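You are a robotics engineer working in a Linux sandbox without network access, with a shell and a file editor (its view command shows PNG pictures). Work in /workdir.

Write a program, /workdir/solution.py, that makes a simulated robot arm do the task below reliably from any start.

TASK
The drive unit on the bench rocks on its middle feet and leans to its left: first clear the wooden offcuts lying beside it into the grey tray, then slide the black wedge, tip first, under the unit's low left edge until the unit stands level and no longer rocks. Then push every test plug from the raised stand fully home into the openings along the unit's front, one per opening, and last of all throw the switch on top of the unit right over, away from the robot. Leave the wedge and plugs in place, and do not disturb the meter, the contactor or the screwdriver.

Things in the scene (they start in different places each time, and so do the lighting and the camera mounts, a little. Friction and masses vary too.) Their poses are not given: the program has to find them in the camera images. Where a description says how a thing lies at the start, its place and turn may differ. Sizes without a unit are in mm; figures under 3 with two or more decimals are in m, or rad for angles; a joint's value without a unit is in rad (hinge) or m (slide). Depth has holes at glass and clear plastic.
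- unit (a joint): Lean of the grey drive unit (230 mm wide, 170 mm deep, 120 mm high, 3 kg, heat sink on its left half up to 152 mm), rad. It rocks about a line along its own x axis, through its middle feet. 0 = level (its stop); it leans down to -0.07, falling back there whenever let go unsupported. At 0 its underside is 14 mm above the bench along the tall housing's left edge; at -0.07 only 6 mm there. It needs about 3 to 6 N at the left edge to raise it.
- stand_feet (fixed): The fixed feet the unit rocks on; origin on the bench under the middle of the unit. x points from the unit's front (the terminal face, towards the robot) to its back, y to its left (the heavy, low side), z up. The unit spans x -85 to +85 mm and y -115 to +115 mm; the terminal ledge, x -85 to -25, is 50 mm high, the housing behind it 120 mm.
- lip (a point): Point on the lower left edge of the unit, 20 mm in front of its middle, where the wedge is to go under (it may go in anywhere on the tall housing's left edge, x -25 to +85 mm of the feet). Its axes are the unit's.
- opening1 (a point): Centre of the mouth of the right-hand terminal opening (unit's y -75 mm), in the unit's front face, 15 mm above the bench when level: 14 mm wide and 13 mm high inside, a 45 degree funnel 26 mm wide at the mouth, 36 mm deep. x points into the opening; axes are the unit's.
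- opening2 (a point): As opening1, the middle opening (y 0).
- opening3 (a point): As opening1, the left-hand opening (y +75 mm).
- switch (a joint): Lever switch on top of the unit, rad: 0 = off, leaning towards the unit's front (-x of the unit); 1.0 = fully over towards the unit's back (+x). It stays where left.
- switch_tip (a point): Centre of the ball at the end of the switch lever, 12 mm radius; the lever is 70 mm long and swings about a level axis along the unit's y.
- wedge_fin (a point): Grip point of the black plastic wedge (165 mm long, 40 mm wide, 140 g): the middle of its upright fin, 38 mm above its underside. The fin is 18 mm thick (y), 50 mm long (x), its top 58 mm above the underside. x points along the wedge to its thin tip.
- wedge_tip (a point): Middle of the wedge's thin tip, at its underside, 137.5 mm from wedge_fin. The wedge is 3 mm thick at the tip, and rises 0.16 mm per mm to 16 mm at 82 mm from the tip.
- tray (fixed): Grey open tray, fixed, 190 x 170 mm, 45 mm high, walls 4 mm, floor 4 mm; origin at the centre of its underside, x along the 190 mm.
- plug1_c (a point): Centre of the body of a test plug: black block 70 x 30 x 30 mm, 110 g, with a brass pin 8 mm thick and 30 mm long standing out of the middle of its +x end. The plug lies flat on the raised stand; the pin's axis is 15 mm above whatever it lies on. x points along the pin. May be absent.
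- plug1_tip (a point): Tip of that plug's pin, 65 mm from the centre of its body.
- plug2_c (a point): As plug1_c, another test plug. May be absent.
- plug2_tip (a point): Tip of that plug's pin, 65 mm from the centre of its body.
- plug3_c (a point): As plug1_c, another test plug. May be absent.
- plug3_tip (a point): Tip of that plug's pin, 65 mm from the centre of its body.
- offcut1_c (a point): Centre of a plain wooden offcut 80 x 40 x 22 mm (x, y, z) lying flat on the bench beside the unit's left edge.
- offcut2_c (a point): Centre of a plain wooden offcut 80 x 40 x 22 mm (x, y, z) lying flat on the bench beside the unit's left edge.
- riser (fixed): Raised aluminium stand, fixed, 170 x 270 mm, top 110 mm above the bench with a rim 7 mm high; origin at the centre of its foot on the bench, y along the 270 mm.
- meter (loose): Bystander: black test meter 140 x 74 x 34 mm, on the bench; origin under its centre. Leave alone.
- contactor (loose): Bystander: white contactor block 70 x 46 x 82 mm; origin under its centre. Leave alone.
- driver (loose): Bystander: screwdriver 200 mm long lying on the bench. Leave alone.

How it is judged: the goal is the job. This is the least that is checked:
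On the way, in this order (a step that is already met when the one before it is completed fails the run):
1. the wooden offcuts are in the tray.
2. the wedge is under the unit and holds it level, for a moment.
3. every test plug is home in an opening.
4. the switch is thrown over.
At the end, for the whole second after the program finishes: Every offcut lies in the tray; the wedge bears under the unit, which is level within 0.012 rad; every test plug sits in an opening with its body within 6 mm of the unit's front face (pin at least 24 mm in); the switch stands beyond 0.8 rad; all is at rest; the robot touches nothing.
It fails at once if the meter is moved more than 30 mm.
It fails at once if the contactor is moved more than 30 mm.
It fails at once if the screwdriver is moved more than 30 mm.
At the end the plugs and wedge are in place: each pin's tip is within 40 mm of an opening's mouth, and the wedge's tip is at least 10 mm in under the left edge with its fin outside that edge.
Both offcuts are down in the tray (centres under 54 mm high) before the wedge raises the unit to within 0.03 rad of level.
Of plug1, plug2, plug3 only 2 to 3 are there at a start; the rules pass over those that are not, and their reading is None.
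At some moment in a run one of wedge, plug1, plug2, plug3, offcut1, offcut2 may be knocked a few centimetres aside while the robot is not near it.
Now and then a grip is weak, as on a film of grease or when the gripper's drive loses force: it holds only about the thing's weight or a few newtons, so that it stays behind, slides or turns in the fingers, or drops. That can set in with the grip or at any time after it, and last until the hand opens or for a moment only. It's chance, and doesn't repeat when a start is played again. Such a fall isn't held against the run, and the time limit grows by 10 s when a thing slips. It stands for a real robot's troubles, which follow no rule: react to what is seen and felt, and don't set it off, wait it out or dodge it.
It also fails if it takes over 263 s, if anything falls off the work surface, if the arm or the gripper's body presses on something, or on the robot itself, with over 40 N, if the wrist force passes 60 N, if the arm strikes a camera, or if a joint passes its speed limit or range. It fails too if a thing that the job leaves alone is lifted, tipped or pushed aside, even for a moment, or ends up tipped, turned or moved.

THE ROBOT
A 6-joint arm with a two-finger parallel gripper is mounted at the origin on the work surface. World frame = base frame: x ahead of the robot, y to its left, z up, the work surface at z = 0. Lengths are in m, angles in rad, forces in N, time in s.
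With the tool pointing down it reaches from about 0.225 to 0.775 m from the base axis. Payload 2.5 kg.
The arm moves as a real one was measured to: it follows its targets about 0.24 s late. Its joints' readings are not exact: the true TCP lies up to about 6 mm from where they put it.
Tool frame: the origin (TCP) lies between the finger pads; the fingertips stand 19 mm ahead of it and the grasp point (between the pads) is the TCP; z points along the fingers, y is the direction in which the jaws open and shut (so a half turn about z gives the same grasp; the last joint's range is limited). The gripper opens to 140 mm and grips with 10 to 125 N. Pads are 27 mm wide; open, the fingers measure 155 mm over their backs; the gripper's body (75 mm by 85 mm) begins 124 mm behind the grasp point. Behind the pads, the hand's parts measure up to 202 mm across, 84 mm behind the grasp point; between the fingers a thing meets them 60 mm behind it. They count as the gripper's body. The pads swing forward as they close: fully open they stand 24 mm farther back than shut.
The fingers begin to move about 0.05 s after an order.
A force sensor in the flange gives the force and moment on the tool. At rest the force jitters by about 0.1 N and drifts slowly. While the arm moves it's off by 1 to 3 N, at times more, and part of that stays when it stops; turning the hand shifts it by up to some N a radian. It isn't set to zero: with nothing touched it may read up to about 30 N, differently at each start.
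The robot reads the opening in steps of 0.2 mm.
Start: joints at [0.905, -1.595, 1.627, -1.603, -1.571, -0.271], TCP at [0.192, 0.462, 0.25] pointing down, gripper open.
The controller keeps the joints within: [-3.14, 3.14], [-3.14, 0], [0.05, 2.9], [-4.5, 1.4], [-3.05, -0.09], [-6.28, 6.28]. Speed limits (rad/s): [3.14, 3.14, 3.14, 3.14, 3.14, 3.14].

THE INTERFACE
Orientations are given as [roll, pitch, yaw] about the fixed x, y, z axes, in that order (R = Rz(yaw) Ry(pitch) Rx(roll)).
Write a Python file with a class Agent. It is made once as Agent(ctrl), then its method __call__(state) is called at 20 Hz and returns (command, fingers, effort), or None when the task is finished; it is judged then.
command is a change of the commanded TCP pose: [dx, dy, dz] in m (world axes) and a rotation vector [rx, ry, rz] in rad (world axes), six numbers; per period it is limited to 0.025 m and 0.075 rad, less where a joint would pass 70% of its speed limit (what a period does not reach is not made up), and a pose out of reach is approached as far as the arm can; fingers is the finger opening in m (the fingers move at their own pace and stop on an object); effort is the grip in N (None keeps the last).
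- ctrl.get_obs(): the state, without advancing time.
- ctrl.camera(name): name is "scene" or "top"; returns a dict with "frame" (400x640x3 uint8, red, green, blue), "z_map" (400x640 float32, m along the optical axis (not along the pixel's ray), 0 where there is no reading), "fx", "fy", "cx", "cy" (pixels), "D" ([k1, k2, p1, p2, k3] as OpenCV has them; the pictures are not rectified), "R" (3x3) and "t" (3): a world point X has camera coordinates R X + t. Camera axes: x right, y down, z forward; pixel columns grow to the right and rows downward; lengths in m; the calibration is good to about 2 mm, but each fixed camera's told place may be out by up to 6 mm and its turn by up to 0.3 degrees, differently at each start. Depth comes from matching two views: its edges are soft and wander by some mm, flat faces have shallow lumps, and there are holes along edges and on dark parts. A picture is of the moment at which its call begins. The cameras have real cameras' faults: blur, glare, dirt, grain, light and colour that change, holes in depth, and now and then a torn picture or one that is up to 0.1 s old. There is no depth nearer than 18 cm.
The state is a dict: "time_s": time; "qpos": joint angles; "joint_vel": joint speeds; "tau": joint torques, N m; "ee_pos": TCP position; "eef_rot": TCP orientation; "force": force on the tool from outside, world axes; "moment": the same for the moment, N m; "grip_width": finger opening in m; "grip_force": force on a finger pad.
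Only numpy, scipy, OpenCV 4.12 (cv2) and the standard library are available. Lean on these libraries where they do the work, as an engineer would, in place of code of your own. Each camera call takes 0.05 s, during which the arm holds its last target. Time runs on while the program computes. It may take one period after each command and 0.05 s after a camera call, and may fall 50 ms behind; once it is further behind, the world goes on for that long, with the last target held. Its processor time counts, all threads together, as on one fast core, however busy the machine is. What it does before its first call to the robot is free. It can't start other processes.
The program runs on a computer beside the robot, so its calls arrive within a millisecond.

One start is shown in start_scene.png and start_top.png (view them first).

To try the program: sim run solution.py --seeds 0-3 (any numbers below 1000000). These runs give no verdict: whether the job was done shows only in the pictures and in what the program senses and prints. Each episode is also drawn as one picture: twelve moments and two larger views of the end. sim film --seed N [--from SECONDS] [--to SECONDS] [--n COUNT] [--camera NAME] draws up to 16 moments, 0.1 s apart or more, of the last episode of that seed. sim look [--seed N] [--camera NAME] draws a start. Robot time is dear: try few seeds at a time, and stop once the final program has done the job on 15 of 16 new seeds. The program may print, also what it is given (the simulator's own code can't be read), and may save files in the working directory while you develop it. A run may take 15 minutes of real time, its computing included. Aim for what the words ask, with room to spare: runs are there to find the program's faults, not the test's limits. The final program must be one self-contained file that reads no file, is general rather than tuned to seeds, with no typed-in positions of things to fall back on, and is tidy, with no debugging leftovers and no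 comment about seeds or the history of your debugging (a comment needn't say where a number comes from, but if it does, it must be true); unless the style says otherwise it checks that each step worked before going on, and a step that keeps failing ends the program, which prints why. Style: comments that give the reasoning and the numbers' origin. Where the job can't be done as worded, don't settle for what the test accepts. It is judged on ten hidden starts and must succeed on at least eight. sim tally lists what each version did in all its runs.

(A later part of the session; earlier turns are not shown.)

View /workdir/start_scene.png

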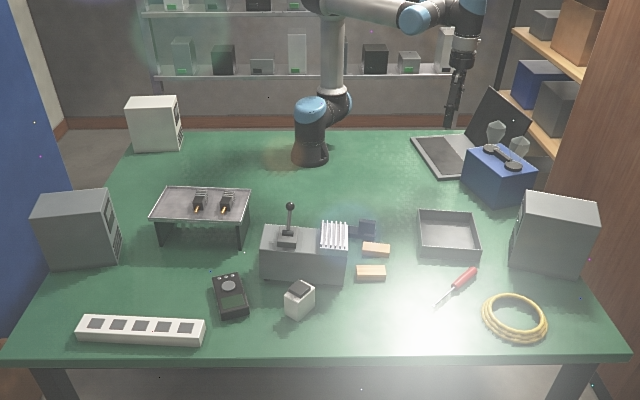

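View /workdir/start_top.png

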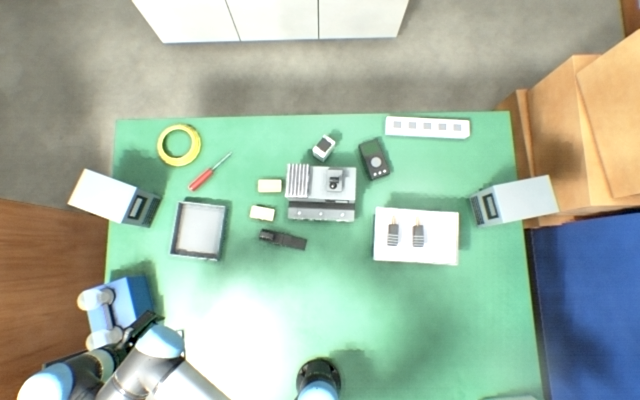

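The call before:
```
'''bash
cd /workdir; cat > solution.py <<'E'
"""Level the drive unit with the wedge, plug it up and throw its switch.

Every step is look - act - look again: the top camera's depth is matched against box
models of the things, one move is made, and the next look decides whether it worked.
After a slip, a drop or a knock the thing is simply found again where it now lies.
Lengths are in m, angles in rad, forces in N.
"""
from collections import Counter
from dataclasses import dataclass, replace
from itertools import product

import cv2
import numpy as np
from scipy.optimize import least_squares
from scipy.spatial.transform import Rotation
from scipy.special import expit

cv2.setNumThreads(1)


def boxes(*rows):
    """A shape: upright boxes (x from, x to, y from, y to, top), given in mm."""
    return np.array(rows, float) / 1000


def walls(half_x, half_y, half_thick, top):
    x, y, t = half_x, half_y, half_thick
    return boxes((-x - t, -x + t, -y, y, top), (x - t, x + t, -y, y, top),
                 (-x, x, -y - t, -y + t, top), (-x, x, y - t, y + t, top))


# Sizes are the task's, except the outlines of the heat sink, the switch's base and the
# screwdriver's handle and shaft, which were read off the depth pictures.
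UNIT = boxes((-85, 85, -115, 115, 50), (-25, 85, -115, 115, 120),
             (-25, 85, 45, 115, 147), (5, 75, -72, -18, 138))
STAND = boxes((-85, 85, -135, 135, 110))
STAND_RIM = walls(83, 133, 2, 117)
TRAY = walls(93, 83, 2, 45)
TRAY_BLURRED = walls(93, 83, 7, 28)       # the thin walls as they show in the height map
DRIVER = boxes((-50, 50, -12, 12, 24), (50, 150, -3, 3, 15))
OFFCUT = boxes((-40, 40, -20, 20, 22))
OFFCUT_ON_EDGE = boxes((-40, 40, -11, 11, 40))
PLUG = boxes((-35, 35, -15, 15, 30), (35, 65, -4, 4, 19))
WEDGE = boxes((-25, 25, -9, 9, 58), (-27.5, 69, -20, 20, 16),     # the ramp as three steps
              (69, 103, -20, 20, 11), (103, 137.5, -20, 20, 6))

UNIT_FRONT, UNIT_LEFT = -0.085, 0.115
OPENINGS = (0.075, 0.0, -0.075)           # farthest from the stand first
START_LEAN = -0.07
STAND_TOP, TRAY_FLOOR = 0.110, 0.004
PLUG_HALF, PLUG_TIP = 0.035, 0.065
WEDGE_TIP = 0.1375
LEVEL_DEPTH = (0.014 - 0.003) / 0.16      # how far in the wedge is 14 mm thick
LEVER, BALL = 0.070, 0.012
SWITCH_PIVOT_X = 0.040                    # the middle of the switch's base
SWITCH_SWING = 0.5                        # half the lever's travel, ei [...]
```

View /workdir/pics/d0.png

```text
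0 None 2 False 1.7 0.39 0.15 0.18 [16.    16.    16.     7.039 14.763] lane 0.025 0.00 room 0.096 3 0.015 0.060 0.13 [ 0.015 -0.028  0.209]
1 None 3 False 1.7 0.42 0.13 0.19 [16. 16. 16. 16.  9. 16.] lane 0.012 -0.17 room 0.022 3 0.060 0.060 -0.04 [ 0.004 -0.029  0.206]
2 None 2 False 1.6 0.38 0.14 0.20 [16.    16.    16.     7.688 15.068] lane 0.025 0.00 room 0.040 3 0.060 0.060 -0.00 [ 0.006 -0.032  0.205]
3 None 3 False 1.6 0.41 0.16 0.19 [16.    16.    16.     7.813 16.    16.   ] lane 0.025 0.00 room 0.050 3 0.015 0.060 0.07 [ 0.011 -0.028  0.21 ]
4 None 2 False 1.6 0.37 0.14 0.18 [ 9.266 16.    16.     9.    15.668] lane 0.025 0.00 room 0.061 2 0.015 0.060 0.00 [ 0.007 -0.028  0.205]
5 None 3 False 1.7 0.44 0.17 0.19 [16.    16.    16.    16.     6.    13.795] lane 0.025 0.00 room 0.036 3 0.060 0.060 0.00 [ 0.007 -0.031  0.206]
6 None 3 False 1.7 0.43 0.14 0.18 [15.271 16.    16.     9.002 16.    16.   ] lane 0.025 0.00 room 0.056 3 0.015 0.060 -0.03 [ 0.004 -0.03   0.209]
7 None 3 False 1.7 0.42 0.16 0.18 [12.    16.    16.     7.975 15.173 16.   ] lane 0.025 0.00 room 0.050 2 0.015 0.060 0.05 [ 0.01  -0.027  0.208]
8 None 3 False 1.7 0.42 0.16 0.19 [16.    16.    16.     9.    14.737 16.   ] lane 0.012 0.87 room 0.030 3 0.162 0.060 0.11 [ 0.013 -0.03   0.209]
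9 None 2 False 1.7 0.39 0.13 0.17 [15.081 16.    16.    16.     9.   ] lane 0.025 0.00 room 0.040 2 0.015 0.060 0.10 [ 0.013 -0.029  0.21 ]
10 None 2 False 1.6 0.36 0.13 0.20 [14.721 15.599 16.     6.    13.71 ] lane 0.025 0.00 room 0.028 3 0.060 0.060 -0.06 [ 0.003 -0.032  0.205]
11 None 2 False 1.6 0.34 0.13 0.19 [16.    16.    16.     8.841 16.   ] lane 0.012 0.00 room 0.026 3 0.060 0.060 -0.08 [ 0.001 -0.031  0.203]
12 None 3 False 1.7 0.45 0.20 0.19 [16.     9.    16.    16.     6.915 16.   ] lane 0.025 0.00 room 0.066 2 0.015 0.060 0.08 [ 0.011 -0.028  0.21 ]
13 None 3 False 1.8 0.46 0.17 0.19 [16.    16.    16.    16.    16.     7.724] lane 0.025 0.00 room 0.073 3 0.015 0.060 0.09 [ 0.012 -0.028  0.21 ]
14 None 2 False 1.7 0.36 0.15 0.18 [16.    10.814 16.     7.871 16.   ] lane 0.012 0.00 room 0.022 3 0.060 0.060 -0.05 [ 0.003 -0.032  0.206]
15 None 2 False 1.6 0.37 0.15 0.17 [16.    16.    16.     7.108 13.529] lane 0.012 0.17 room 0.019 3 0.015 0.060 0.01 [ 0.007 -0.032  0.206]
16 None 2 False 1.6 0.35 0.15 0.17 [11.879 16.    16.    16.    16.   ] lane 0.025 0.00 room 0.084 2 0.015 0.073 0.00 [ 0.006 -0.028  0.206]
17 None 2 False 1.6 0.34 0.16 0.18 [16.    16.    16.    16.     9.102] lane 0.025 0.00 room 0.074 2 0.015 0.073 -0.06 [ 0.003 -0.03   0.205]
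18 None 2 False 1.6 0.36 0.15 0.17 [16. 16. 16.  9. 16.] lane 0.012 0.17 room 0.023 3 0.060 0.060 0.01 [ 0.007 -0.033  0.207]
19 None 2 False 1.6 0.37 0.14 0.20 [16.    16.    16.     6.464 16.   ] lane 0.025 0.00 room 0.047 3 0.015 0.060 0.07 [ 0.011 -0.028  0.207]
20 None 3 False 1.6 0.41 0.15 0.16 [16.    13.298 16.    10.384 16.    15.631] lane 0.025 0.00 room 0.051 2 0.015 0.060 -0.06 [ 0.003 -0.028  0.206]
21 None 3 False 1.7 0.40 0.17 0.17 [16. 16. 16.  9. 16. 16.] lane 0.025 0.00 room 0.075 2 0.015 0.060 0.10 [ 0.013 -0.029  0.21 ]
22 None 2 False 1.7 0.38 0.15 0.17 [16. 16. 16.  9. 16.] lane 0.025 0.00 room 0.087 2 0.015 0.060 0.10 [ 0.012 -0.027  0.208]
23 None 2 False 1.6 0.36 0.15 0.20 [16. 16. 16. 16. 16.] lane 0.025 0.00 room 0.027 2 0.015 0.060 0.10 [ 0.013 -0.031  0.207]
24 None 3 False 1.7 0.43 0.15 0.18 [14.    14.455 16.    16.    12.    16.   ] lane 0.025 0.00 room 0.036 3 0.015 0.060 0.04 [ 0.009 -0.028  0.207]
25 None 2 False 1.7 0.34 0.17 0.18 [16.    16.    16.    15.544 16.   ] lane 0.025 0.00 room 0.076 3 0.015 0.060 -0.07 [ 0.002 -0.03   0.205]
26 None 2 False 1.6 0.35 0.14 0.17 [14.281 16.    16.    16.    15.876] lane 0.025 0.00 room 0.059 3 0.015 0.073 0.11 [ 0.013 -0.027  0.206]
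27 None 3 False 1.6 0.40 0.14 0.20 [16.    12.805 16.    16.    10.235 16.   ] lane 0.045 -0.17 room 0.030 3 0.060 0.060 0.02 [ 0.007 -0.031  0.209]
28 None 2 False 1.6 0.34 0.14 0.18 [15.883 16.    16.    14.307 16.   ] lane 0.025 0.00 room 0.048 3 0.015 0.060 0.00 [ 0.007 -0.029  0.207]
29 None 3 False 1.7 0.42 0.14 0.20 [16. 16. 16.  9. 16. 16.] lane 0.025 0.00 room 0.026 3 0.060 0.060 -0.08 [ 0.002 -0.028  0.207]
30 None 3 False 1.8 0.44 0.14 0.19 [16.    16.    16.     7.479 16.    16.   ] lane 0.025 0.00 room 0.066 2 0.015 0.060 0.11 [ 0.013 -0.035  0.208]
31 None 3 False 1.6 0.42 0.15 0.18 [16.    16.    16.    12.    16.    13.418] lane 0.012 0.00 room 0.023 3 0.015 0.060 0.16 [ 0.016 -0.028  0.211]
32 None 3 False 1.8 0.46 0.17 0.18 [16.    16.    16.     9.979 16.    16.   ] lane 0.025 0.00 room 0.061 2 0.015 0.060 -0.06 [ 0.003 -0.029  0.204]
33 None 2 False 1.7 0.35 0.13 0.18 [15.344 16.    16.     9.278 15.849] lane 0.012 0.00 room 0.021 3 0.060 0.073 -0.03 [ 0.005 -0.032  0.206]
```

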